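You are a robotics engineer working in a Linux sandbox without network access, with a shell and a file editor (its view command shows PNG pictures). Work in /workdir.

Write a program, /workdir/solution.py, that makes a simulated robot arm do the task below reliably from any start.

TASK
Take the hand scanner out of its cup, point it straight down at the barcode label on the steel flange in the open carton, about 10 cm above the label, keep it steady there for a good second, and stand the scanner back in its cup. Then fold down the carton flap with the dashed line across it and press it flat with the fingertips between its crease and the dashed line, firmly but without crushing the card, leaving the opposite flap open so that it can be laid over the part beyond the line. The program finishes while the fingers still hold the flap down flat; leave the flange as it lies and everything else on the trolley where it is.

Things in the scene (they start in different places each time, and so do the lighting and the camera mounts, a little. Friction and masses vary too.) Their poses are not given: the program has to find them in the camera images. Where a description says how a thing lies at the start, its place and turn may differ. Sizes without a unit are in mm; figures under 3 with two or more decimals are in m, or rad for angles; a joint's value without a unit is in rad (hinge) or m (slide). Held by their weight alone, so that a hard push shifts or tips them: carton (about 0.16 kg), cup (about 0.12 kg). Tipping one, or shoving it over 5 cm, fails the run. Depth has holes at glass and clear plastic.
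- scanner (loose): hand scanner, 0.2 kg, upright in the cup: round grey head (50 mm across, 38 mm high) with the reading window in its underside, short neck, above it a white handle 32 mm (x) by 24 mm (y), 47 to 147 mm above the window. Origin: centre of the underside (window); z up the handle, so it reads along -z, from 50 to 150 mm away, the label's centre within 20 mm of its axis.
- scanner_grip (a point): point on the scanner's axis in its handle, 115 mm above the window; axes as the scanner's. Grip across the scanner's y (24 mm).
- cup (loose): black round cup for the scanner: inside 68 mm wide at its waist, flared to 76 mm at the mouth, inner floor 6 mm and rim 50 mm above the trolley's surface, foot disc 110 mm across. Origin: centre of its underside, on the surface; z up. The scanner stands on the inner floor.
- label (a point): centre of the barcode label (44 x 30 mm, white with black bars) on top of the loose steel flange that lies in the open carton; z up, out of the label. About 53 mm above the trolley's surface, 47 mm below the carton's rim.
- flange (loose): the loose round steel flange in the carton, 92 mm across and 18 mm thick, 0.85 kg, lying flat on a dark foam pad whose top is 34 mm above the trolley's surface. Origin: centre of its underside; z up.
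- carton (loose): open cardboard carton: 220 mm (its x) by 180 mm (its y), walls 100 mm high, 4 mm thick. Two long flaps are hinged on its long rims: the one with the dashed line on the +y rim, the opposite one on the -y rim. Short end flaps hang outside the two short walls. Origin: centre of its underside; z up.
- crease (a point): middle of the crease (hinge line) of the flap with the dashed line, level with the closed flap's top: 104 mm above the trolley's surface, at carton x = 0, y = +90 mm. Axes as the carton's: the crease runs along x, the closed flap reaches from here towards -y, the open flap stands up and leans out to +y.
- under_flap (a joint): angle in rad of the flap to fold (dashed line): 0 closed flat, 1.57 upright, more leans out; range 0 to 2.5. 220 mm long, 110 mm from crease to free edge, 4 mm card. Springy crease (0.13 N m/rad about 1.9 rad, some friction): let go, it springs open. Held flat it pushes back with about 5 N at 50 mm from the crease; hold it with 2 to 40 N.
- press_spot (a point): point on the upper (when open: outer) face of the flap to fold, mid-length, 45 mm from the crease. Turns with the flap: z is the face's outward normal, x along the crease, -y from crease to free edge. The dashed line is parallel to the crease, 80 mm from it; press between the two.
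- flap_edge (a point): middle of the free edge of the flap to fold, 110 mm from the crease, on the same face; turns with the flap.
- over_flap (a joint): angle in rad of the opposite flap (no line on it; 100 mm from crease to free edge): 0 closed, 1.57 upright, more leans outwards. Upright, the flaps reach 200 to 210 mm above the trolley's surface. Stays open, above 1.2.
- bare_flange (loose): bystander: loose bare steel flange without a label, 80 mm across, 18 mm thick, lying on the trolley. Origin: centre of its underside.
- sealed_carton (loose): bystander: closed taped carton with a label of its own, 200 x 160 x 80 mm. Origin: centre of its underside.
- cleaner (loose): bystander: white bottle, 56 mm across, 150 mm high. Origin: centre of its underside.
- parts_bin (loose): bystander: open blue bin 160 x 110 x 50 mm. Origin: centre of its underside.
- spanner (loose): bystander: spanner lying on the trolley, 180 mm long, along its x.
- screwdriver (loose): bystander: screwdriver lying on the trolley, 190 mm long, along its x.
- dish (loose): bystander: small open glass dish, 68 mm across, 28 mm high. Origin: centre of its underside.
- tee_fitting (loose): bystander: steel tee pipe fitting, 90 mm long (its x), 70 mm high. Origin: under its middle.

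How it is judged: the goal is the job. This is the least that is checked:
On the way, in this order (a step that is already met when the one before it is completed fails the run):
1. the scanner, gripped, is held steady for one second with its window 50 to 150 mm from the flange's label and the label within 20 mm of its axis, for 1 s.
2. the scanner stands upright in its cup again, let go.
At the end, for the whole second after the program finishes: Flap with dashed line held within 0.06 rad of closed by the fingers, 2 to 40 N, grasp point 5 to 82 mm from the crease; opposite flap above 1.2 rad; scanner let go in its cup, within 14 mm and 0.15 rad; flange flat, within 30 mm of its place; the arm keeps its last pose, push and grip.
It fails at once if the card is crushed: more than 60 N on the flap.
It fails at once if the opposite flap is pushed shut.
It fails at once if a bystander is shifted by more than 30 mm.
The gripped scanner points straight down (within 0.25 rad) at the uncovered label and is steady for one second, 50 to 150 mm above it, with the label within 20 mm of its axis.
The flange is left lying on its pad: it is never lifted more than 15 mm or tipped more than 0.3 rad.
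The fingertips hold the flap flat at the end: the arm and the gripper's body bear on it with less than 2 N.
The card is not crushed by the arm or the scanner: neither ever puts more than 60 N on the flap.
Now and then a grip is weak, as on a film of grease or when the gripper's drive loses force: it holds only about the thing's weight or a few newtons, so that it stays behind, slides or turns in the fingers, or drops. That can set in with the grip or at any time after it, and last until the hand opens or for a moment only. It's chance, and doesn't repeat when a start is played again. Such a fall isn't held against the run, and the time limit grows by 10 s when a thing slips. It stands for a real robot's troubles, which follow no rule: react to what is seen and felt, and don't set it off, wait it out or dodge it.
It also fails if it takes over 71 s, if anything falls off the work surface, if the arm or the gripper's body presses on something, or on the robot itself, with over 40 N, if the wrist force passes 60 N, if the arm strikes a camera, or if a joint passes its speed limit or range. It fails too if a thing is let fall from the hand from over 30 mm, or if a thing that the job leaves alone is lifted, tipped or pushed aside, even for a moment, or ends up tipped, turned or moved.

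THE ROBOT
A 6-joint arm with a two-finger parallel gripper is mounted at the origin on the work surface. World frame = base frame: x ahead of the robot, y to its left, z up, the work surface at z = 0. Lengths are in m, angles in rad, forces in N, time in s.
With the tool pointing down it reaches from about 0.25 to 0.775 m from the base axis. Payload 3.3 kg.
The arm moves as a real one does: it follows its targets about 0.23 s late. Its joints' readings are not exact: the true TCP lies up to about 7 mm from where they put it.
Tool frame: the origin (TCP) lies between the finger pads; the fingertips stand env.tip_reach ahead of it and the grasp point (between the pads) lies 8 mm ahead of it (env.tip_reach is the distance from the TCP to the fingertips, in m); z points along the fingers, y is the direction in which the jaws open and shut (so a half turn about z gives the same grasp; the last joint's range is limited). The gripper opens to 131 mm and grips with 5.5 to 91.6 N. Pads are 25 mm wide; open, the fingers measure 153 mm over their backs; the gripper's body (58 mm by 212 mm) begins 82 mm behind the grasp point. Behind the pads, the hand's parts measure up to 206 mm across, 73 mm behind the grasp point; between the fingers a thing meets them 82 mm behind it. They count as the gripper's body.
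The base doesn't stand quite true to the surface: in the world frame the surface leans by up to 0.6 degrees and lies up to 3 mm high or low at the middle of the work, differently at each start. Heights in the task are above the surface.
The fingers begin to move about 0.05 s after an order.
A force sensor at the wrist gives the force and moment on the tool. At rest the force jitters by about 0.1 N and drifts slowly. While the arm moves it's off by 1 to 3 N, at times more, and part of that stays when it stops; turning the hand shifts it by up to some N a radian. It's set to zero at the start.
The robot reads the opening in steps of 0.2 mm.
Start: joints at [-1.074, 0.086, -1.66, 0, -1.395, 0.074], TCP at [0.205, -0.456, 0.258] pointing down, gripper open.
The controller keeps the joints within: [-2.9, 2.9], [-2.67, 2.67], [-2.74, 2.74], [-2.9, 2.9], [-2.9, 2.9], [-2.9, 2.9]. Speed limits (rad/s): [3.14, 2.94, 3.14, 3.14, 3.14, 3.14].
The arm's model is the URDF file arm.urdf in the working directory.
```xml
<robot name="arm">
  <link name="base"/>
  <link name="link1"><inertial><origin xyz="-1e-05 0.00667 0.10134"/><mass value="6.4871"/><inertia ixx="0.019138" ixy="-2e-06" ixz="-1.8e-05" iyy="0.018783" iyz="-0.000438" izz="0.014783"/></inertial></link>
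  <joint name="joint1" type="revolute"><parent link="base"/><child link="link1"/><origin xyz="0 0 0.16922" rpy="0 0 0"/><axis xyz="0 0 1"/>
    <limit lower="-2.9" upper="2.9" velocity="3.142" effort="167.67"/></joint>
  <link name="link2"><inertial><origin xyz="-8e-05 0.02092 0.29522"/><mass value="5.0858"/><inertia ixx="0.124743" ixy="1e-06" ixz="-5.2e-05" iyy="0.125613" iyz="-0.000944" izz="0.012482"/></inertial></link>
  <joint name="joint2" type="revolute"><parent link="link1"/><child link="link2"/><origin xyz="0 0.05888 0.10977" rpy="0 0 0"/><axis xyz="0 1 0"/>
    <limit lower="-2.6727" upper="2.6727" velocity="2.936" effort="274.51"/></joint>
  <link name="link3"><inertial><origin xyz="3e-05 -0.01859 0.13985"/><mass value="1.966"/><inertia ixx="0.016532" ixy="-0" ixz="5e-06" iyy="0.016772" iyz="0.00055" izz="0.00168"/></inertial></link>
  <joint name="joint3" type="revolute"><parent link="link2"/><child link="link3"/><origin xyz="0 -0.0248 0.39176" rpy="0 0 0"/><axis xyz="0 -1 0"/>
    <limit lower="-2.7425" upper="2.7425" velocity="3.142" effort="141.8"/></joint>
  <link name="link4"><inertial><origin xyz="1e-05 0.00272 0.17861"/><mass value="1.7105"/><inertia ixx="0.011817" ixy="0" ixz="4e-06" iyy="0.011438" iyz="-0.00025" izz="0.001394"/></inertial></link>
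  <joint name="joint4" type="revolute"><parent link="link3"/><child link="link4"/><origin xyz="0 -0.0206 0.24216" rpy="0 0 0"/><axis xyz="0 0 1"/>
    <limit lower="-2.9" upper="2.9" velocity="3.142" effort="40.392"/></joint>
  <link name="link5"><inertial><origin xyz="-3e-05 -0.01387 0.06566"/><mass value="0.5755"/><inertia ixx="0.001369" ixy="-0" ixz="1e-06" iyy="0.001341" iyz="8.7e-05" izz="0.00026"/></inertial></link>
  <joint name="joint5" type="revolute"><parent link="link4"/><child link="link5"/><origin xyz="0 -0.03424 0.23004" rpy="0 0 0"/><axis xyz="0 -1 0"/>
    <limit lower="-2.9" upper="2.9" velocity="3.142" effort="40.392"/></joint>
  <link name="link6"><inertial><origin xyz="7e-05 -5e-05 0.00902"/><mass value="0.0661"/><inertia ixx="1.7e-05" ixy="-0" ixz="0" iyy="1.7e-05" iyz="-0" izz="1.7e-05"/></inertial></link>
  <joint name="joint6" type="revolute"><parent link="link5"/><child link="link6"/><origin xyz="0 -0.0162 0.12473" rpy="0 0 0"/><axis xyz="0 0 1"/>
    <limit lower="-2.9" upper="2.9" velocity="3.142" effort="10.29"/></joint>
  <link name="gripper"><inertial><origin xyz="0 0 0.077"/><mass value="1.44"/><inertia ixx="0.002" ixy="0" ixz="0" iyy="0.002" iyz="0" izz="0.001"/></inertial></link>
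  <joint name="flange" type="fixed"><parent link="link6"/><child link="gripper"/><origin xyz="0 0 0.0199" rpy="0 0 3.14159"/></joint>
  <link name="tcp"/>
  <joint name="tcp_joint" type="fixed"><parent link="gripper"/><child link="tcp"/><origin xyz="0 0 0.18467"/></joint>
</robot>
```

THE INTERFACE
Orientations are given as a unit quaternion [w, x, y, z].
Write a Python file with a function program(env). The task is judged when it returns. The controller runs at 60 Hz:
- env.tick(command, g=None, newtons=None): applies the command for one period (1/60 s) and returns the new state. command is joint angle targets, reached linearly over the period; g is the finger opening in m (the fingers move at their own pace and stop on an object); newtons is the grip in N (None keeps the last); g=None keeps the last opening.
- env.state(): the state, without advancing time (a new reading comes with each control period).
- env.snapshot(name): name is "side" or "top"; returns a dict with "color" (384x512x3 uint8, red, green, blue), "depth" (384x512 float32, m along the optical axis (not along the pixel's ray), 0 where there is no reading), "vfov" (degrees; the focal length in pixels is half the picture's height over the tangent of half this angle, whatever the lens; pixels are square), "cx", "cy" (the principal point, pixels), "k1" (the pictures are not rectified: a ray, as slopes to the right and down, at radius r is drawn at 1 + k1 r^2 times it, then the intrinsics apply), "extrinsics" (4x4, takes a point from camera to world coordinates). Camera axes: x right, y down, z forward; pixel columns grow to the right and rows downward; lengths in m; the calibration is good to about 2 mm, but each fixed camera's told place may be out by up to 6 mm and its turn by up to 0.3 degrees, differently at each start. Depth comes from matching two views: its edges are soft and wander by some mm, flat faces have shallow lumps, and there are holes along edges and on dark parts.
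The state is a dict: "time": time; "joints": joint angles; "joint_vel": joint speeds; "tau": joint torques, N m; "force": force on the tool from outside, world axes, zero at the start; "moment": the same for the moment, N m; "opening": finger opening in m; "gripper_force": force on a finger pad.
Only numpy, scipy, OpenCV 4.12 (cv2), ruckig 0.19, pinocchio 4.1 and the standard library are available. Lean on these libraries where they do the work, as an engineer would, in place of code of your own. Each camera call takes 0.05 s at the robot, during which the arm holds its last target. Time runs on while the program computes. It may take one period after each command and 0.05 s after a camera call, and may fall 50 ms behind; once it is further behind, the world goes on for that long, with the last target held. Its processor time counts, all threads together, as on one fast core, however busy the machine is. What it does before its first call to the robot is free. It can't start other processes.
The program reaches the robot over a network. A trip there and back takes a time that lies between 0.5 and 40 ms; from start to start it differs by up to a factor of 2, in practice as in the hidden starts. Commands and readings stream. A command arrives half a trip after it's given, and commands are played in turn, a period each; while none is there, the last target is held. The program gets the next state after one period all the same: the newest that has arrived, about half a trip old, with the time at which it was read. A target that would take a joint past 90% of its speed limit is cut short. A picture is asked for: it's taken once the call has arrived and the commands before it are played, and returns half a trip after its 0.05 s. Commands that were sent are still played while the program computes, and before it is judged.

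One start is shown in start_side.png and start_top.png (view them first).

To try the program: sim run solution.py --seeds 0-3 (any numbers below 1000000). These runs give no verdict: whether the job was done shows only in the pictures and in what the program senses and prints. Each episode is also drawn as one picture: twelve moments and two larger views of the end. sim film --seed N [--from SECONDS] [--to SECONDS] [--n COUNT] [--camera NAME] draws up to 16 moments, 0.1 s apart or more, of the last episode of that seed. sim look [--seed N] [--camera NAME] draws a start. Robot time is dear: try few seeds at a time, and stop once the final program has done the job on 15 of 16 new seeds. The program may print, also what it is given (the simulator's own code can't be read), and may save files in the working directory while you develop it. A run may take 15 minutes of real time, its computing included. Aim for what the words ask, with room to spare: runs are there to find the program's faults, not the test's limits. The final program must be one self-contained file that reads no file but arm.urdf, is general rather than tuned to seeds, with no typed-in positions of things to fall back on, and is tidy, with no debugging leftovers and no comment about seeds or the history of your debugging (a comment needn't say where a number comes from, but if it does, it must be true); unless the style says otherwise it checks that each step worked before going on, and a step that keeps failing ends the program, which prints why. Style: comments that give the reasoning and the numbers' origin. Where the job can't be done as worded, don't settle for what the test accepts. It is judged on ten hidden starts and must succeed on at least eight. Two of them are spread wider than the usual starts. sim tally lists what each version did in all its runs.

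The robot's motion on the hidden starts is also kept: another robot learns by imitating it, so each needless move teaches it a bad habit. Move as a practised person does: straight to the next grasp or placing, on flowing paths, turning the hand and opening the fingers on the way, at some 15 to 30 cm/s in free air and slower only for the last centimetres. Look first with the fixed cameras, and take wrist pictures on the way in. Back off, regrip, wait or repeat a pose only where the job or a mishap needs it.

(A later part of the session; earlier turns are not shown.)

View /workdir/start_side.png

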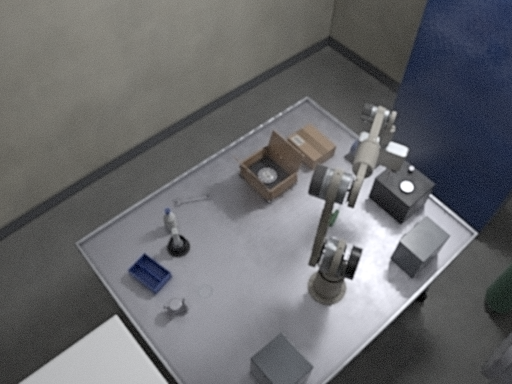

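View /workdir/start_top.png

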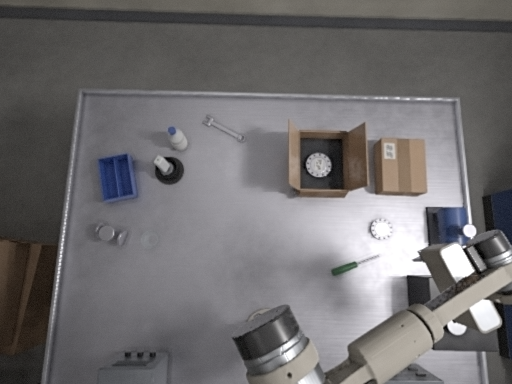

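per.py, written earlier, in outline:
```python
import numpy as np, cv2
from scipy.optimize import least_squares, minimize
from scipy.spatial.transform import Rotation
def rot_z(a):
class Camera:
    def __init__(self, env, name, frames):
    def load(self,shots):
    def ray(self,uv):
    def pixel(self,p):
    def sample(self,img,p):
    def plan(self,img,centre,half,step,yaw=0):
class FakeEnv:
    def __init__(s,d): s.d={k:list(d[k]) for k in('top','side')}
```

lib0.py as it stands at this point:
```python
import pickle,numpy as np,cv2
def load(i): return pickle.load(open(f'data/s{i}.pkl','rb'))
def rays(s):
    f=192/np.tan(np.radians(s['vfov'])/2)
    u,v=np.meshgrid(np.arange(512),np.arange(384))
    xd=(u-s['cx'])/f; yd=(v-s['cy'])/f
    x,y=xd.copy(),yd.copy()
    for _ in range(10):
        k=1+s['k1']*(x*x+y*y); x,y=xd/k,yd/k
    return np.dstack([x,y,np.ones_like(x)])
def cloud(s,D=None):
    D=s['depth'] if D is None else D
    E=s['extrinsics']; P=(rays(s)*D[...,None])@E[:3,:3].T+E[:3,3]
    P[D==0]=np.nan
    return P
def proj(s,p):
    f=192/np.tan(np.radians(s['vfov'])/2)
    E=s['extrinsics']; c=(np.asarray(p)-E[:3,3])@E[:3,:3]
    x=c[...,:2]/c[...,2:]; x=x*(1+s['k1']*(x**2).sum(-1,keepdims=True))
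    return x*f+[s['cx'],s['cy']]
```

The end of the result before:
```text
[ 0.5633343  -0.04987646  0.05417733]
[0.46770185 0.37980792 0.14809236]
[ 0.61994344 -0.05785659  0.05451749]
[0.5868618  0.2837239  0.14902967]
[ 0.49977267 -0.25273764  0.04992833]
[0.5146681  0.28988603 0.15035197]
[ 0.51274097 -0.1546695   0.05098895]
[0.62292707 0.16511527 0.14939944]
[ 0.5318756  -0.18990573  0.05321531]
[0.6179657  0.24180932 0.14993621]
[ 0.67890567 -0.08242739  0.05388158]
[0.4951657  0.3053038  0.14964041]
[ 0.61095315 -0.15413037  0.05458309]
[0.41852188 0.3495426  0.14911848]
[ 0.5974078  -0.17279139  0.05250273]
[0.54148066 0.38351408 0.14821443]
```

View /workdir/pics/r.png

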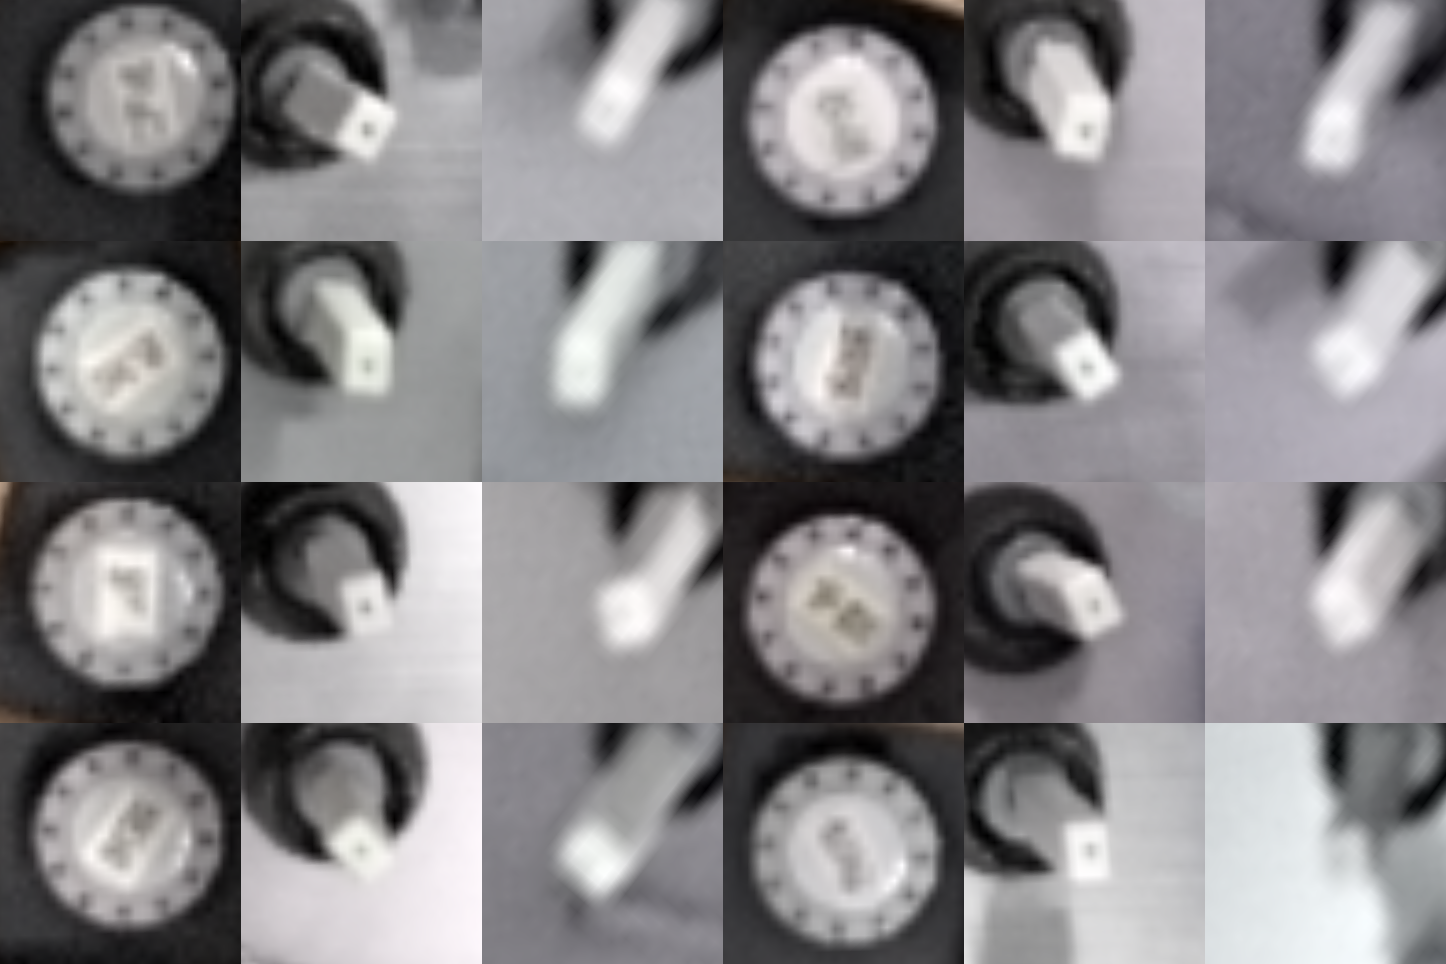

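```bash
cd /workdir; cat > per2.py <<'E'
from per import *
def blobs(mask,least):
    n,lab,st,_=cv2.connectedComponentsWithStats(mask.astype(np.uint8))
    return [lab==k for k in np.argsort(-st[:,4]) if k and st[k,4]>=least]
def ring(r,n=48):
    a=np.arange(n)*2*np.pi/n; return r*np.c_[np.cos(a),np.sin(a),0*a]
def fit_disc(cam,centre,radius,sign,span=.016):
    """sign=+1 bright disc"""
    c=np.array(centre,float); u=ring(1.)
    lg=np.log(cam.grey+10)
    for sp in (span,.007):
        r=np.arange(radius-sp,radius+sp,.0005)
        prof=cam.sample(lg,c+u[:,None]*r[:,None])
        g=-sign*np.gradient(cv2.GaussianBlur(prof,(0,0),2,sigmaY=.01),axis=1)
        k=g.argmax(1); w=g.max(1); ok=w>.3*np.percentile(w,75)
        e=c[:2]+u[ok,:2]*r[k[ok],None]
        f=least_squares(lambda p:np.linalg.norm(e-p[:2],axis=1)-p[2],np.r_[c[:2],radius],loss='cauchy',f_scale=.001)
        c[:2]=f.x[:2]
    return c,f.x[2],(abs(f.fun)<.002).sum()/len(u)
def reach(xyz):
    r=np.hypot(xyz[...,0],xyz[...,1]); return (r>.2)&(r<.9)
def find_cup(top):
    h=top.xyz[...,2]; best=None
    for b in blobs((h>.135)&(h<.17)&reach(top.xyz),15):
        if b.sum()>400: continue
        p=np.median(top.xyz[b],0)*[1,1,0]
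        d=np.median(top.sample(top.grey,p+ring(.04)))/np.median(top.sample(top.grey,p+ring(.075)))
        if best is None or d<best[0]: best=d,p
    return best
def handle_edges(length=.06):
    t=np.linspace(-.7,.7,7)[:,None]; pts=[];tan=[];w=[]
    for s in(-1,1):
        pts+=[t*[.016,0,0]+[0,s*.012,0],t*[0,.012,0]+[s*.016,0,0]]; tan+=[[1,0,0],[0,1,0]]
    return np.array(pts),np.array(tan,float)
def fit_handle(cam,guess):
    # layered
    uv0=cam.pixel(guess); R=13; S=4
    o=np.round(uv0).astype(int)-R
    img=cam.grey[o[1]:o[1]+2*R+1,o[0]:o[0]+2*R+1]
    n=2*R+1
    v,u=np.indices((n,n)); 
    cor=np.array([[1,1,0],[-1,1,0],[-1,-1,0],[1,-1,0]])*[.016,.012,0]
    lg=np.log(cam.grey+10); gx=cv2.Sobel(lg,cv2.CV_32F,1,0,scale=1/8); gy=cv2.Sobel(lg,cv2.CV_32F,0,1,scale=1/8); G=np.dstack([gx,gy])
    t=np.linspace(.15,.85,7)[:,None]
    g=np.arange(-.008,.0081,.001); off=np.array([[x,y,0] for x in g for y in g])
    shift=cam.pixel(guess+off)-uv0
    out=[]
    for yaw in np.radians(np.arange(0,180,3)):
        c=cor@rot_z(yaw).T+guess; sc=0
        far=np.argmax(np.linalg.norm(c-cam.eye,axis=1))
        segs=[(c[i],c[(i+1)%4],1) for i in range(4)]+[(c[i],c[i]-[0,0,.05],0) for i in range(4) if i!=far]
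        for a,b,istop in segs:
            uv=cam.pixel(a+t*(b-a)); d=uv[-1]-uv[0]; L=np.linalg.norm(d); nrm=np.array([-d[1],d[0]])/L
            gr=cv2.remap(G,(uv+shift[:,None]).astype(np.float32),None,cv2.INTER_LINEAR)
            e=abs((gr@nrm).mean(1)); tang=abs(gr@(d/L)).mean(1)
            sc=sc+np.sqrt(np.maximum(e-tang,0)+.002)*(L if istop else .5*L)
        k=sc.argmax(); out.append((sc[k],yaw,guess+off[k]))
    s=np.array([o[0] for o in out]); k=s.argmax()
    alt=np.roll(s,-k)[12:-11].max()
    return out[k][2],out[k][1],s[k]/alt
FL=(.11,.10)
def carton_gap(q,p):
    l=(p-[q[0],q[1],0])@rot_z(q[2]); x,y,z=l.T
    ox=np.maximum(abs(x)-.11,0); oz=np.maximum(z-.1,0); oy=np.maximum(abs(y)-.09,0)
    d=[np.sqrt((abs(y)-.088)**2+ox**2+oz**2),np.sqrt((abs(x)-.110)**2+oy**2+oz**2)]
    for s,a in((1,q[3]),(-1,q[4])):
        dy,dz=s*y-.09,z-.104
        r=-dy*np.cos(a)+dz*np.sin(a); n=dy*np.sin(a)+dz*np.cos(a)+.002
        d.append(np.sqrt(n**2+ox**2+(r-np.clip(r,0,.105))**2))
    return np.min(d,0)
def brown(cam):
    h=cam.xyz[...,2]; w=np.median(cam.rgb[(abs(h)<.01)&reach(cam.xyz)][::7],0)
    c=cam.rgb/w*w.mean()
    return (c[...,0]-c[...,2])/(c[...,0]+c[...,2]+10)
def card(cam,centre):
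    p=cam.xyz[cv2.erode(((brown(cam)>.12)&np.isfinite(cam.xyz[...,2])).astype(np.uint8),np.ones((2,2),np.uint8))>0]
    return p[(p[:,2]>.045)&(p[:,2]<.23)&(np.linalg.norm(p[:,:2]-centre[:2],axis=1)<.22)].astype(float)
def find_carton(top,side):
    h=top.xyz[...,2]
    m=(top.grey<.6*np.median(top.grey[abs(h)<.01]))&(abs(h-.034)<.012)&reach(top.xyz)&(abs(brown(top))<.12)
    pad=blobs(cv2.morphologyEx(m.astype(np.uint8),cv2.MORPH_CLOSE,np.ones((3,3),np.uint8)),300)[0]
    xy=top.xyz[pad&m][:,:2]; (cx,cy),_,ang=cv2.minAreaRect(xy)
    c=np.array([cx,cy]); pt=card(top,c); ps=card(side,c)
    p=np.r_[pt[::max(1,len(pt)//400)],ps[::max(1,len(ps)//200)]]
    fits=[least_squares(carton_gap,[cx,cy,np.radians(ang)+k,1.9,1.9],args=(p,),loss='cauchy',f_scale=.01,x_scale=[.01,.01,.1,.1,.1],max_nfev=15) for k in(0,np.pi/2)]
    q=min(fits,key=lambda f:f.cost).x
    pt=pt[::2]; ps=ps[::2]
    def res(v): return np.r_[carton_gap(v[:5],pt),.5*carton_gap(v[:5],ps-v[5:]),v[5:]*.5]
    f=least_squares(res,np.r_[q,0,0,0],loss='cauchy',f_scale=.004,x_scale=[.01,.01,.1,.1,.1,.01,.01,.01],max_nfev=15)
    q=f.x[:5].copy()
    if np.cos(q[2])<0: q=np.r_[q[:2],q[2]+np.pi,q[4],q[3]]
    q[2]=(q[2]+np.pi)%(2*np.pi)-np.pi
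    return q,f.x[5:],[round(x.cost*1e3,1) for x in fits],np.median(abs(f.fun[:len(pt)]))
def flap_pt(q,s,x,r):
    a=q[3] if s>0 else q[4]
    x,r=np.broadcast_arrays(x,r)
    return np.stack([x,s*(.09-r*np.cos(a)),.104+r*np.sin(a)],-1)@rot_z(q[2]).T+[q[0],q[1],0]
def find_flange(top,q):
    g,p=top.plan(top.grey,np.r_[q[:2],.052],.12,.003,q[2])
    k=np.hypot(*np.indices((41,41))-20)*.003
    ker=(k<.044)/(k<.044).sum()-((k>.048)&(k<.058))/((k>.048)&(k<.058)).sum()
    b,_=top.plan(brown(top),np.r_[q[:2],.052],.12,.003,q[2])
    g=np.log(g+10); g[b>.1]=np.percentile(g,20)
    sc=cv2.filter2D(g,-1,ker.astype(np.float32)); l=(p-np.r_[q[:2],0])@rot_z(q[2])
    sc[(abs(l[...,0])>.07)|(abs(l[...,1])>.05)]=-9
    return fit_disc(top,p.reshape(-1,3)[sc.argmax()],.046,1)
if __name__=='__main__':
    from lib0 import load; import time
    A=[];B=[];C=[]
    for i in range(12):
        t0=time.process_time()
        e=FakeEnv(load(i)); t=Camera(e,'top',3); s=Camera(e,'side',3); t1=time.process_time()
        d,p=find_cup(t); c,r,ok=fit_disc(t,p+[0,0,.004],.055,-1); c2,r2,ok2=fit_disc(s,c,.055,-1)
        hp,yaw,conf=fit_handle(t,p+[0,0,.153]); t2=time.process_time()
        q,sh,costs,med=find_carton(t,s); fc,fr,fok=find_flange(t,q);t3=time.process_time()
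        np.set_printoptions(precision=1,suppress=True,linewidth=200)
        print(i,'dark %.2f'%d,'cup',c[:2]*1e3,'r %.1f %.2f'%(r*1e3,ok),'side',(c2-c)[:2]*1e3,'r %.1f %.2f'%(r2*1e3,ok2),'handle',(hp-c)[:2]*1e3,'yaw %.0f conf %.2f'%(np.degrees(yaw),conf))
        print('    carton',q[:2]*1e3,np.degrees(q[2:]),'side',sh*1e3,costs,'med %.1f'%(med*1e3),'fl',(fc[:2]-q[:2])*1e3,'%.1f %.2f'%(fr*1e3,fok),'t %.2f %.2f %.2f'%(t1-t0,t2-t1,t3-t2))
        im=t.plan(t.rgb,hp,.04,.0004,yaw)[0]; im=np.ascontiguousarray(((im-im.min())/np.ptp(im)*255).astype(np.uint8)[...,::-1]); cv2.rectangle(im,(70,60),(130,140),(0,0,255)); A.append(im)
        row=[]
        for cam,off in((t,0),(s,sh)):
            for sg in(1,-1):
                r,x=np.meshgrid(np.arange(.13,-.01,-.001),np.arange(-.13,.13,.001),indexing='ij')
                im=cam.sample(cam.rgb,flap_pt(q,sg,x,r)+off); im=np.clip((im/np.median(im[30:110,40:220])-1)*300+128,0,255).astype(np.uint8)[...,::-1].copy()
                for rr in (80,100,110): cv2.line(im,(0,130-rr),(15,130-rr),(0,0,255))
                row.append(im)
        B.append(np.hstack(row))
    cv2.imwrite('pics/a.png',np.vstack([np.hstack(A[:6]),np.hstack(A[6:])])); cv2.imwrite('pics/b.png',np.vstack(B))
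E
OMP_NUM_THREADS=1 OPENBLAS_NUM_THREADS=1 python3 per2.py
```

View /workdir/pics/a.png

View /workdir/pics/b.png

```text
Traceback (most recent call last):
  File "/workdir/per2.py", line 115, in <module>
    q,sh,costs,med=find_carton(t,s); fc,fr,fok=find_flange(t,q);t3=time.process_time()
                   ~~~~~~~~~~~^^^^^
  File "/workdir/per2.py", line 82, in find_carton
    xy=top.xyz[pad&m][:,:2]; (cx,cy),_,ang=cv2.minAreaRect(xy)
                                           ~~~~~~~~~~~~~~~^^^^
cv2.error: OpenCV(4.12.0) /io/opencv/modules/imgproc/src/convhull.cpp:143: error: (-215:Assertion failed) total >= 0 && (depth == CV_32F || depth == CV_32S) in function 'convexHull'
```

```text
The path /workdir/pics/a.png does not exist. Please provide a valid path.
```

```text
The path /workdir/pics/b.png does not exist. Please provide a valid path.
```

```bash
cd /workdir; sed -i 's/cv2.minAreaRect(xy)/cv2.minAreaRect(xy.astype(np.float32))/' per2.py; OMP_NUM_THREADS=1 OPENBLAS_NUM_THREADS=1 python3 per2.py
```

View /workdir/pics/a.png

View /workdir/pics/b.png

```text
0 dark 0.34 cup [469.2 385.6] r 53.2 0.81 side [-10.2   1.1] r 51.8 0.79 handle [ 1.3 -4.1] yaw 150 conf 1.54
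    carton [542.1 -44.7] [-19.  122.5 114.1] side [-8.  -0.9 -4.4] [np.float64(50.5), np.float64(5.2)] med 1.7 fl [10.5  5.3] 47.5 1.00 t 0.19 0.14 0.12
1 dark 0.39 cup [587.5 285. ] r 53.1 0.83 side [  4.1 -14. ] r 52.4 0.77 handle [-1.4  1.4] yaw 171 conf 1.15
    carton [630.2 -57.1] [ 17.9  99.6 108.7] side [ -0.6 -12.5 -10.8] [np.float64(11.1), np.float64(47.4)] med 2.2 fl [-9.4  4.2] 47.3 1.00 t 0.36 0.15 0.20
2 dark 0.25 cup [517.3 291.5] r 52.9 0.81 side [3.8 9.3] r 51.1 0.69 handle [-5.6 -3.6] yaw 129 conf 1.01
    carton [ 468.5 -231.2] [-16.4 484.9 119.8] side [ 4.7 13.  -2.8] [np.float64(59.5), np.float64(20.5)] med 2.1 fl [ 26.4 -18.3] 47.8 1.00 t 0.22 0.17 0.19
3 dark 0.28 cup [627.6 163.3] r 52.6 0.83 side [ 4.1 -3.2] r 52.0 0.67 handle [-8.7 -0.8] yaw 108 conf 1.14
    carton [ 486.  -153.5] [  3.4 107.8 115.9] side [ 2.4 -2.8 -8.6] [np.float64(6.2), np.float64(51.5)] med 1.9 fl [22.4  2.7] 47.3 1.00 t 0.17 0.17 0.20
4 dark 0.36 cup [621.5 239.5] r 53.3 0.81 side [4.7 4.3] r 52.9 0.67 handle [-0.9  1.4] yaw 168 conf 1.12
    carton [ 553.8 -191.5] [-17.  125.6 125.6] side [ 4.4  2.5 -1.4] [np.float64(59.6), np.float64(15.1)] med 2.2 fl [-22.    1.2] 47.6 1.00 t 0.20 0.15 0.13
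5 dark 0.38 cup [497.8 304.8] r 53.0 0.83 side [-2.4  8.4] r 51.2 0.79 handle [-0.9  1.2] yaw 36 conf 1.31
    carton [646.  -78.9] [ -8.7 108.1 112.2] side [  1.8  10.1 -12. ] [np.float64(44.9), np.float64(7.2)] med 2.0 fl [35. -1.] 47.4 1.00 t 0.18 0.17 0.18
6 dark 0.43 cup [421.8 350.3] r 53.7 0.85 side [5.4 5.8] r 51.4 0.79 handle [-3.3  2.3] yaw 30 conf 1.20
    carton [ 619.1 -148.8] [ -4.2  91.4 102.9] side [  3.4   4.6 -13.5] [np.float64(53.4), np.float64(6.5)] med 1.5 fl [-4.8 -6.7] 47.1 1.00 t 0.18 0.16 0.16
7 dark 0.33 cup [547.  386.7] r 53.0 0.75 side [2.4 5.7] r 51.4 0.77 handle [-2.6 -1.6] yaw 3 conf 1.08
    carton [ 617.8 -168.2] [-10.9 125.9 122.9] side [ 2.5  3.1 -9.3] [np.float64(57.0), np.float64(5.9)] med 2.0 fl [-16.7  -3.8] 47.4 1.00 t 0.16 0.14 0.12
8 dark 0.27 cup [490.9 421.1] r 53.1 0.83 side [-9.3 -4.4] r 51.6 0.79 handle [-3.  -3.2] yaw 168 conf 1.31
    carton [506.3 -64.5] [ 11.6 105.7 114.7] side [ -9.8  -2.4 -13.2] [np.float64(6.9), np.float64(44.4)] med 1.9 fl [12.8  2. ] 47.4 1.00 t 0.19 0.17 0.17
9 dark 0.32 cup [499.  203.1] r 52.8 0.85 side [-9.7 12.5] r 52.5 0.75 handle [-3.   2.6] yaw 24 conf 1.27
    carton [ 612.7 -115. ] [ 10.8 107.6 118. ] side [ -7.9  15.8 -11.8] [np.float64(15.0), np.float64(51.4)] med 2.0 fl [-23.5  -5.3] 47.4 0.94 t 0.24 0.08 0.10
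10 dark 0.49 cup [403.6 351.8] r 53.5 0.85 side [-3.  13.6] r 53.7 0.77 handle [1.  0.6] yaw 42 conf 1.19
    carton [ 606.8 -177.3] [-14.2 100.8 119. ] side [ 1.2 10.9 -8.4] [np.float64(62.0), np.float64(22.5)] med 2.5 fl [19.8  5.3] 47.0 1.00 t 0.22 0.16 0.16
11 dark 0.26 cup [526.  315.8] r 52.6 0.90 side [12.3  5.6] r 52.6 0.75 handle [ 1.1 -2.1] yaw 36 conf 1.07
    carton [ 556.9 -150.2] [-19.1 117.  113.1] side [ 13.9   5.8 -13.6] [np.float64(49.7), np.float64(7.3)] med 1.5 fl [ 23.3 -22.6] 47.9 1.00 t 0.23 0.15 0.16
```

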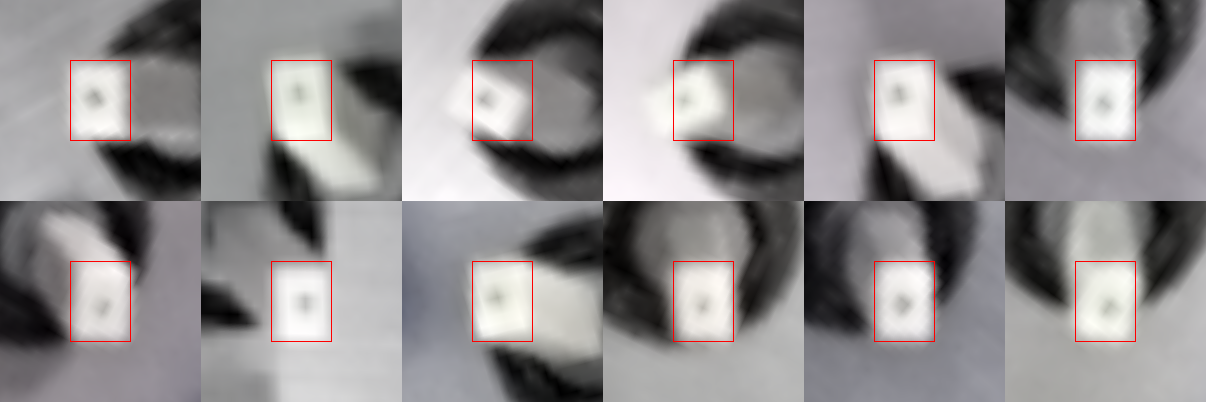

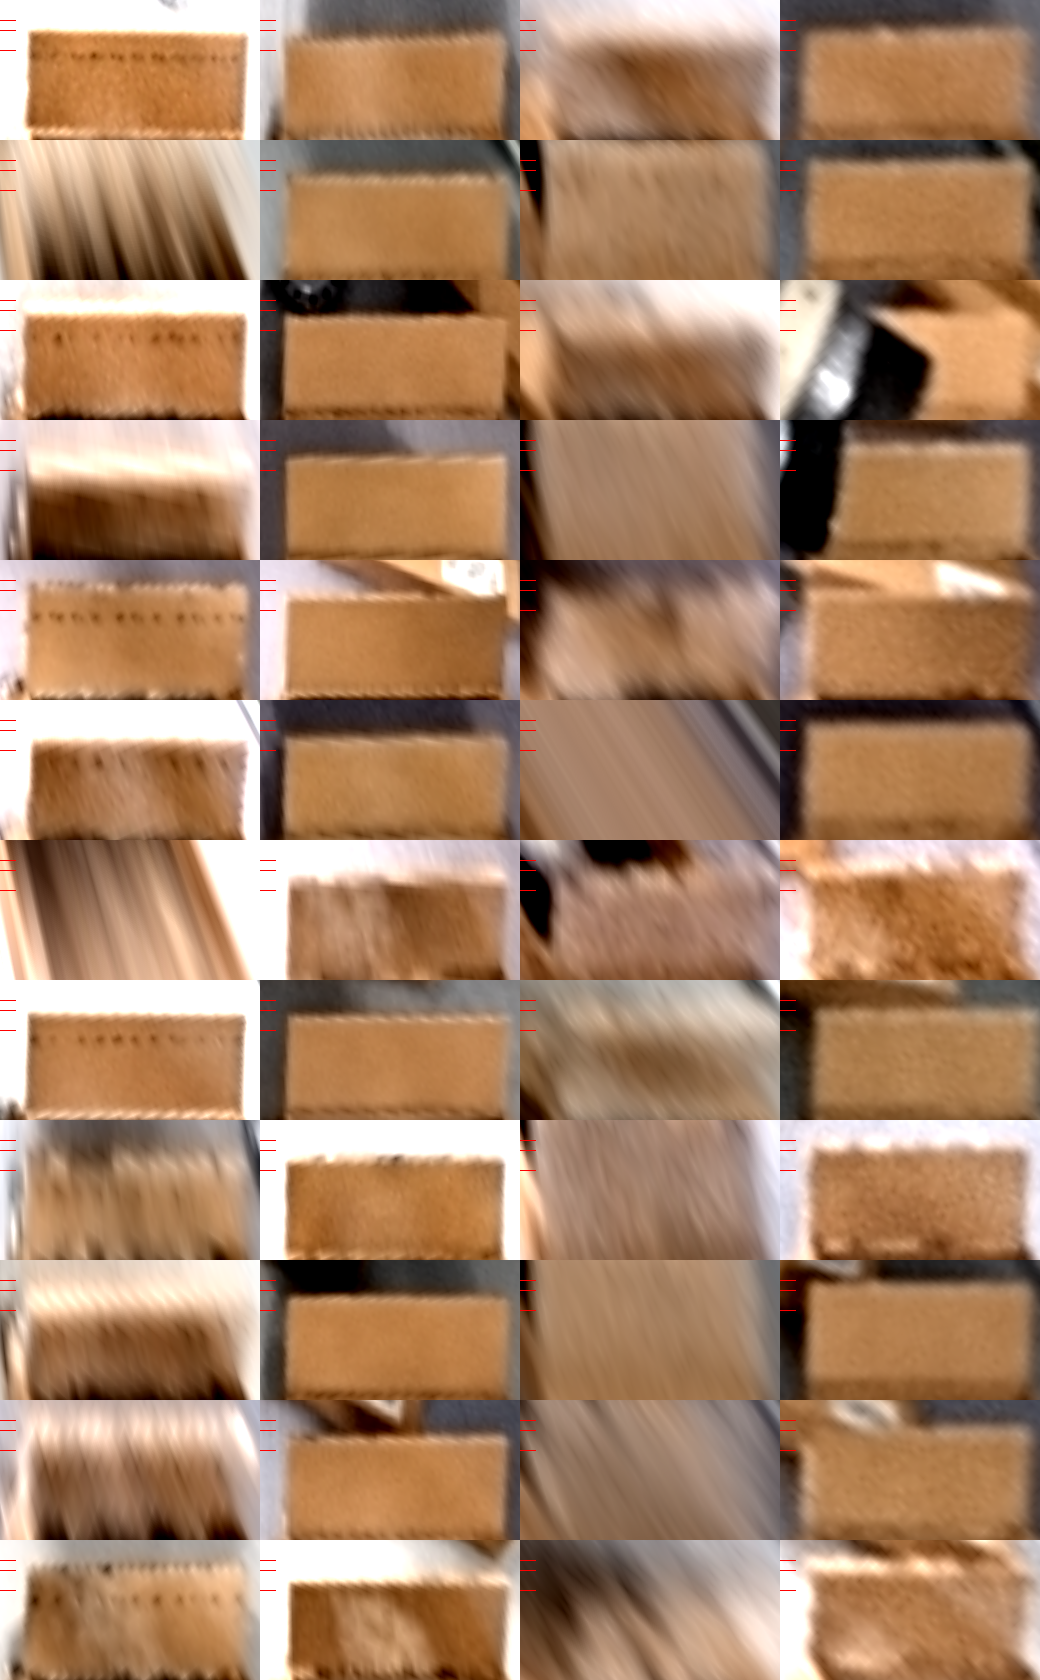

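```bash
cd /workdir; cat > per3.py <<'E'
from per2 import *
def fit_handle2(cam,guess,cup):
    g,p=cam.plan(cam.grey,guess,.016,.0005)
    k=np.hypot(*np.indices((33,33))-16)*.0005
    ringk=((k>.005)&(k<.008))
    low=cv2.erode(g,ringk.astype(np.uint8))
    sc=(low-g)[14:-14,14:-14]; dot=p[14:-14,14:-14].reshape(-1,3)[sc.argmax()]
    R=12;S=4;n=2*R+1
    o=np.round(cam.pixel(dot)).astype(int)-R
    img=cam.grey[o[1]:o[1]+n,o[0]:o[0]+n].ravel()**GAM
    v,u=(np.indices((n,n))-R).reshape(2,-1)
    w=np.exp(-(u*u+v*v)/(2*6.**2))
    cor=np.array([[1,1,0],[-1,1,0],[-1,-1,0],[1,-1,0]])*[.016,.012,0]
    def paint(im,pts,k):
        uv=(cam.pixel(pts)-o+.5)*S-.5
        cv2.fillConvexPoly(im,cv2.convexHull(np.round(uv*16).astype(np.int32)),k,shift=4)
    base=np.zeros((n*S,n*S),np.uint8)
    paint(base,np.r_[cup+ring(.054),cup+ring(.040)+[0,0,.046]],1)
    paint(base,dot*[1,1,0]+[0,0,.044]+ring(.025),2)
    eye=np.eye(8,dtype=np.float32)
    def cost(x):
        c=dot+[x[0],x[1],0]; q=cor@rot_z(x[2]).T+c; im=base.copy(); k=3
        for i in range(4):
            a,b=q[i],q[(i+1)%4]
            if ((a+b)/2-c)@(cam.eye-a)>0:
                paint(im,np.array([a,b,b-[0,0,.1],a-[0,0,.1]]),k); k+=1
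        paint(im,q,5); paint(im,c+ring(.003,8),6)
        A=cv2.GaussianBlur(cv2.resize(eye[im],(n,n),interpolation=cv2.INTER_AREA),(0,0),BL).reshape(-1,8)[:,:7]
        A=np.c_[A,A[:,0]*u/R,A[:,0]*v/R]*w[:,None]
        r=A@np.linalg.solve(A.T@A+1e-4*np.eye(9),A.T@(img*w))-img*w
        return r@r
    ys=np.radians(np.arange(0,180,7.5)); cs=np.array([cost([0,0,y]) for y in ys]); k=cs.argmin()
    x0=np.array([0,0,ys[k]])
    f=minimize(cost,x0,method='Nelder-Mead',options=dict(initial_simplex=np.r_[[x0],x0+np.diag([.001,.001,.08])],maxfev=40))
    return dot+[*f.x[:2],0],f.x[2],np.roll(cs,-k)[4:-3].min()/cs[k],sc.max(),f.x[:2]*1e3,f.fun
GAM=1;BL=.7
if __name__=='__main__':
    from lib0 import load; import time
    A=[]
    for i in range(12):
        e=FakeEnv(load(i)); t=Camera(e,'top',3)
        d,p=find_cup(t); c,r,ok=fit_disc(t,p+[0,0,.004],.055,-1)
        for BL in(.5,.9,.7):
            t0=time.process_time()
            hp,yaw,*rest=fit_handle2(t,p+[0,0,.153],c)
            print(i,BL,((hp-c)[:2]*1e3).round(1),round(np.degrees(yaw)),np.round(rest[0],2),np.round(rest[1]),rest[2].round(1),round(rest[3]),round(time.process_time()-t0,2))
        im=t.plan(t.rgb,hp,.04,.0004,yaw)[0]; im=np.ascontiguousarray(((im-im.min())/np.ptp(im)*255).astype(np.uint8)[...,::-1]); cv2.rectangle(im,(70,60),(130,140),(0,0,255)); A.append(im)
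    cv2.imwrite('pics/a.png',np.vstack([np.hstack(A[:6]),np.hstack(A[6:])]))
E
OMP_NUM_THREADS=1 OPENBLAS_NUM_THREADS=1 python3 per3.py
```

View /workdir/pics/a.png

```text
0 0.5 [ 2.2 -2.6] 153 1.57 31.0 [-1.6  0.5] 7232 0.04
0 0.9 [ 2.4 -2.5] 153 1.49 31.0 [-1.4  0.6] 8664 0.02
0 0.7 [ 2.4 -2.5] 153 1.53 31.0 [-1.4  0.6] 6950 0.03
1 0.5 [-0.   1.1] 1 2.58 30.0 [-1.6 -0.8] 9216 0.04
1 0.9 [0.3 1.7] 178 2.24 30.0 [-1.2 -0.1] 9395 0.04
1 0.7 [0.1 1.7] 0 2.56 30.0 [-1.5 -0.1] 8450 0.03
2 0.5 [0.3 1.7] 18 3.0 28.0 [-0.6  0.3] 8871 0.04
2 0.9 [0.3 1.4] 18 2.12 28.0 [-0.6 -0. ] 10562 0.05
2 0.7 [0.2 1.5] 18 2.76 28.0 [-0.7  0.1] 8528 0.05
3 0.5 [0.  2.1] 37 2.25 24.0 [1.2 0.5] 7725 0.05
3 0.9 [-0.2  2. ] 38 1.99 24.0 [1.  0.3] 8183 0.04
3 0.7 [-0.1  2. ] 37 2.32 24.0 [1.1 0.3] 6519 0.03
4 0.5 [-1.6  1.3] 176 1.2 27.0 [-4.2 -1.6] 9179 0.05
4 0.9 [-1.4  1.2] 172 1.23 27.0 [-4.  -1.6] 10842 0.08
4 0.7 [-1.6  1.2] 175 1.24 27.0 [-4.2 -1.7] 9251 0.05
5 0.5 [-0.2  1.8] 32 2.73 23.0 [-0.8 -0.4] 8059 0.07
5 0.9 [-0.3  1.8] 35 2.11 23.0 [-0.9 -0.4] 10242 0.04
5 0.7 [-0.4  1.6] 33 2.57 23.0 [-1.  -0.6] 7800 0.07
6 0.5 [-3.3  2.9] 29 2.1 21.0 [-2.  -1.9] 9362 0.04
6 0.9 [-3.2  2.6] 27 1.81 21.0 [-1.9 -2.2] 8611 0.04
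6 0.7 [-3.5  2.6] 29 2.01 21.0 [-2.3 -2.2] 7973 0.04
7 0.5 [-1.4 -0.7] 2 1.63 26.0 [ 0.6 -0.5] 8157 0.05
7 0.9 [-1.5 -0.9] 2 1.52 26.0 [ 0.5 -0.8] 8032 0.06
7 0.7 [-1.4 -0.7] 1 1.63 26.0 [ 0.7 -0.6] 7442 0.05
8 0.5 [-2.2 -3.7] 171 1.86 25.0 [-1.2 -2. ] 5437 0.05
8 0.9 [-2.1 -3.6] 171 1.65 25.0 [-1.1 -2. ] 6273 0.05
8 0.7 [-2.3 -3.6] 171 1.81 25.0 [-1.3 -1.9] 5135 0.1
9 0.5 [-3.2  3.5] 25 3.75 23.0 [-2.1 -0.1] 10017 0.06
9 0.9 [-3.2  3. ] 24 2.91 23.0 [-2.1 -0.6] 10180 0.03
9 0.7 [-3.6  3.1] 25 3.51 23.0 [-2.6 -0.6] 8485 0.03
10 0.5 [1.2 0.3] 44 3.73 23.0 [-0.8 -0.8] 10686 0.06
10 0.9 [1.8 0.9] 39 2.59 23.0 [-0.2 -0.2] 13210 0.06
10 0.7 [1.2 0.5] 42 3.22 23.0 [-0.8 -0.6] 10577 0.06
11 0.5 [ 1.3 -0.8] 29 2.42 23.0 [-0.8 -1.1] 5883 0.06
11 0.9 [1.3 0.1] 30 1.94 23.0 [-0.9 -0.3] 8063 0.05
11 0.7 [ 1.2 -0.7] 29 2.3 23.0 [-0.9 -1. ] 5583 0.05
```

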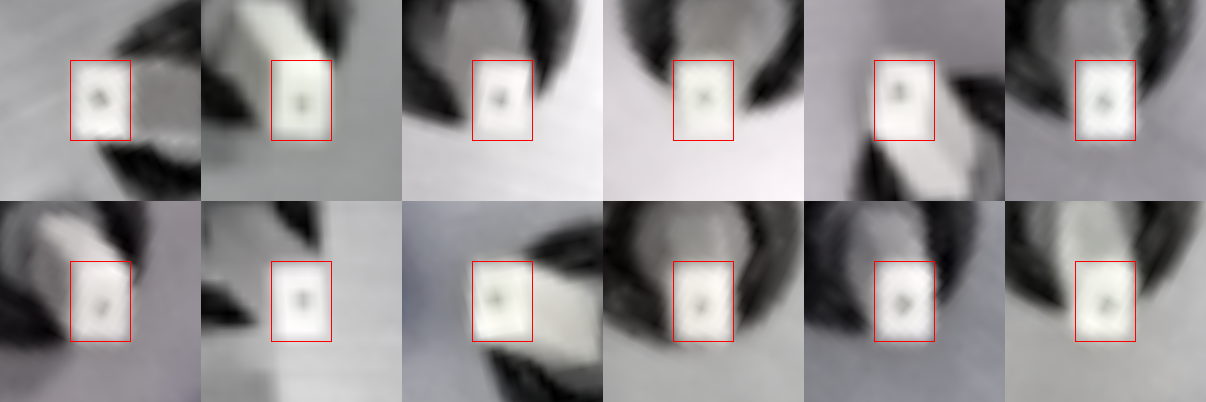

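```bash
cd /workdir; cat > mot.py <<'E'
import pinocchio as pin
DT=1/60
def down(yaw): return rot_z(yaw)@np.diag([-1.,1,-1])
class Arm:
    def __init__(self,env):
        self.env=env
        self.model=pin.buildModelFromUrdf('arm.urdf'); self.data=self.model.createData(); self.tcp=self.model.getFrameId('tcp')
        self.s=env.state(); self.q=self.s['joints'].copy(); self.p,self.R=self.fk(self.q); self.g=self.s['opening']
    def fk(self,q):
        pin.framesForwardKinematics(self.model,self.data,q); M=self.data.oMf[self.tcp]
        return M.translation+.008*M.rotation[:,2],M.rotation.copy()
    def ik(self,p,R,q,n=3):
        for _ in range(n):
            p0,R0=self.fk(q)
            e=np.r_[p-.008*R[:,2]-(p0-.008*R0[:,2]),pin.log3(R@R0.T)]
            J=pin.computeFrameJacobian(self.model,self.data,q,self.tcp,pin.LOCAL_WORLD_ALIGNED)
            q=q+J.T@np.linalg.solve(J@J.T+1e-5*np.eye(6),e)
        return q
    def step(self,p=None,R=None,g=None,n=None):
        if p is not None:
            self.p=p; self.R=self.R if R is None else R; self.q=self.ik(self.p,self.R,self.q)
        if g is not None: self.g=g
        self.s=self.env.tick(self.q,g,n)
    def wait(self,t,**k):
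        for _ in range(round(t/DT)): self.step(**k)
    def glide(self,pts,speeds,R=None,g=None,blend=.1):
        P,leg=timed([self.p]+list(pts),speeds,blend)
        R0=self.R; w=pin.log3((R0 if R is None else R)@R0.T); g0=self.g
        n=max(1,np.searchsorted(leg,len(pts)-1)) if len(pts)>1 else len(P)
        for i,p in enumerate(P):
            u=min(1,(i+1)/n); u=u*u*(3-2*u)
            self.step(p,pin.exp3(u*w)@R0,None if g is None else g0+u*(g-g0))
def timed(pts,speeds,blend,acc=.8):
    pts=np.array(pts); d=np.diff(pts,axis=0); L=np.linalg.norm(d,axis=1); U=d/np.maximum(L,1e-9)[:,None]
    room=L/2; room[0]=L[0]*.7; room[-1]=L[-1]*.7
    t=np.linspace(0,1,21)[:,None]; X=[pts[:1]]; K=[[0]]
    for i in range(1,len(pts)-1):
        a=pts[i]-U[i-1]*min(blend,room[i-1]); b=pts[i]+U[i]*min(blend,room[i])
        X.append((1-t)**2*a+2*t*(1-t)*pts[i]+t*t*b); K.append(i-1+t[:,0])
    X=np.concatenate(X+[pts[-1:]]); K=np.concatenate(K+[[len(L)-1]])
    s=np.r_[0,np.cumsum(np.linalg.norm(np.diff(X,axis=0),axis=1)+1e-9)]
    S=np.linspace(0,s[-1],max(5,int(s[-1]/.002))); ds=S[1]
    Y=np.column_stack([np.interp(S,s,c) for c in X.T]); k=np.interp(S,s,K)
    v=np.interp(k,np.arange(len(L)),speeds); v[0]=v[-1]=0
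    for i in range(1,len(v)): v[i]=min(v[i],np.sqrt(v[i-1]**2+2*acc*ds))
    for i in range(len(v)-2,-1,-1): v[i]=min(v[i],np.sqrt(v[i+1]**2+2*acc*ds))
    T=np.r_[0,np.cumsum(2*ds/(v[1:]+v[:-1]))]
    tt=np.arange(-6*DT,T[-1]+7*DT,DT)
    from scipy.ndimage import uniform_filter1d
    at=uniform_filter1d(np.interp(tt,T,S),11,mode='nearest')
    return np.column_stack([np.interp(at,S,c) for c in Y.T]),np.interp(at,S,k)
def program(env):
    arm=Arm(env)
    t=Camera(env,'top',3); s=Camera(env,'side',2)
    d,p=find_cup(t); c,r,ok=fit_disc(t,p+[0,0,.004],.055,-1)
    hp,yaw,*rest=fit_handle2(t,p+[0,0,.153],c)
    q,sh,costs,med=find_carton(t,s); fc,fr,fok=find_flange(t,q)
    yaw=(yaw+np.pi/2)%np.pi-np.pi/2
    print('start R',arm.R.round(2),'yaw',yaw, arm.s['time'])
    y0=np.arctan2(-arm.R[1,0],-arm.R[0,0]); print(y0)
    W=lambda p,z: np.array([p[0],p[1],z+(p[:2]-[.5,.1])@t.plane[:2]])
    def look(tag):
        env.note(tag); env.snapshot('top'); env.snapshot('side')
    env.note('go',dict(cup=c,handle=hp,yaw=yaw,q=q,label=fc,plane=t.plane))
    G=.111
    arm.glide([W(hp,.28),W(hp,.19)],[.3,.15],down(yaw),.07); arm.wait(.4); look('hover')
    arm.glide([W(hp,G)],[.1]); arm.wait(.4); look('pre')
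    arm.wait(1,g=0.,n=40); print('grip',arm.s['opening'],arm.s['gripper_force'],arm.s['force'])
    arm.glide([W(hp,G+.1)],[.2]); arm.wait(.4); look('lift')
    arm.glide([W(hp,.36),W(fc,.36),W(fc,.153+G-.006)],[.25,.25,.15]); arm.wait(.5); look('scan'); arm.wait(1.2)
    print('scan',arm.s['opening'],arm.s['gripper_force'],arm.s['force'])
    arm.glide([W(fc,.36),W(hp,.36),W(hp,G+.06)],[.25,.25,.15]); arm.wait(.4); look('back')
    arm.glide([W(hp,G+.002)],[.06]); arm.wait(.4); print('set',arm.s['opening'],arm.s['force'])
    arm.wait(.5,g=.06); env.note('released')
    C=lambda y,z: W(rot_z(q[2])@[0,.09+y,0]+[q[0],q[1],0],.104+z+.011)
    ey=-.11*np.cos(q[3])+.04
    Rf=down(q[2]+np.pi/2) if q[2]<yaw else down(q[2]-np.pi/2)
    arm.glide([W(hp,.21),C(ey+.03,.08),C(ey,.065)],[.15,.2,.1],Rf,None); arm.wait(.6,g=0.); look('preflap')
    A=np.linspace(1.5,.15,8)
    arm.glide([C(.0125-.06*np.cos(a),.06*np.sin(a)) for a in A],[.08]*8); arm.wait(.4); env.note('press')
    for i in range(400):
        arm.step(arm.p-[0,0,.006*DT])
        if arm.s['force'][2]>10: break
    env.note('hit'); arm.wait(1.5); look('end'); print(arm.s['force'],arm.p-C(0,0))
E
cat > wrap.py <<'E'

_program=program
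class _Log:
    def __init__(s,env): s.e=env; s.tip_reach=env.tip_reach; s.L=[]; s.S=[]; s.N=[]; s.t=0; s.g=None
    def state(s): return s.e.state()
    def tick(s,q,g=None,newtons=None):
        st=s.e.tick(q,g,newtons); s.t=st['time']; s.g=s.g if g is None else g; s.L.append((np.array(q),s.g,st)); return st
    def snapshot(s,n):
        x=s.e.snapshot(n); s.S.append((s.t,n,x,s.e.state())); return x
    def note(s,tag,d=None): s.N.append((s.t,tag,d))
def program(env):
    import pickle,os,builtins
    e=_Log(env)
    globals()['print']=lambda *a,**k:(builtins.print('[%.1f]'%e.t,*a),e.note(' '.join(map(str,a))))
    try: _program(e)
    finally:
        n=len(os.listdir('logs')); import hashlib
        name='logs/%s.pkl'%hashlib.md5(e.S[0][2]['extrinsics'].tobytes()).hexdigest()[:6]
        pickle.dump(dict(L=e.L,S=e.S,N=e.N),open(name,'wb')); builtins.print(name)
E
mkdir -p logs
(cat per.py; sed '/^from per/d;/^if __name__/,$d' per2.py; sed '/^from per/d;/^if __name__/,$d' per3.py; cat mot.py wrap.py) > dev.py; sim run dev.py --seeds 0-1; ls pics
```

```text
seed 0: stopped at 7.63 s: the force at the wrist passed 60 N (7.63 s, 0.23 s of it while the program computed)
  peaks (forces smoothed over 0.04 s; joint_speed as a share of its limit): {'wrist_N': 60.22, 'joint_speed': 0.61}
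  printed:
    [0.0] start R [[ 0.41 -0.91 -0.  ]
     [-0.91 -0.41  0.  ]
     [-0.   -0.   -1.  ]] yaw -0.4740734346372433 0.0
    [0.0] 1.9935930163597024
    [7.5] grip 0.03185 40.04615340381861 [-12.31106013  -5.04238979  57.8114582 ]
    logs/68fc1c.pkl
seed 1: ran (29.51 s, 0.45 s of it while the program computed)
  peaks (forces smoothed over 0.04 s; joint_speed as a share of its limit): {'wrist_N': 35.43, 'joint_speed': 0.51}
  printed:
    [0.0] start R [[ 0.41 -0.91 -0.  ]
     [-0.91 -0.41  0.  ]
     [-0.   -0.   -1.  ]] yaw 0.005188614540466485 0.0
    [0.0] 1.9935698093042946
    [7.4] grip 0.038038 39.35101133363787 [-2.96418947 -0.37199649 12.90306845]
    [13.5] scan 0.038220000000000004 39.440401483680034 [-1.1523966   0.38697151 -1.81400839]
    [18.8] set 0.038220000000000004 [-6.68919509e-01  1.75114728e-03 -2.13832928e+00]
    [27.9] [-9.65440637  3.96728289 33.63813875] [ 0.01447372 -0.04453325 -0.00317167]
    logs/009113.pkl
seed 0 drawn, picture: /workdir/pics/film_14_0.png
seed 1 drawn, picture: /workdir/pics/film_14_1.png
2 run
a.png
all_side.png
all_top.png
b.png
c1.png
c2.png
c3.png
film_14_0.png
film_14_1.png
h.png
r.png
```

View /workdir/pics/film_14_1.png

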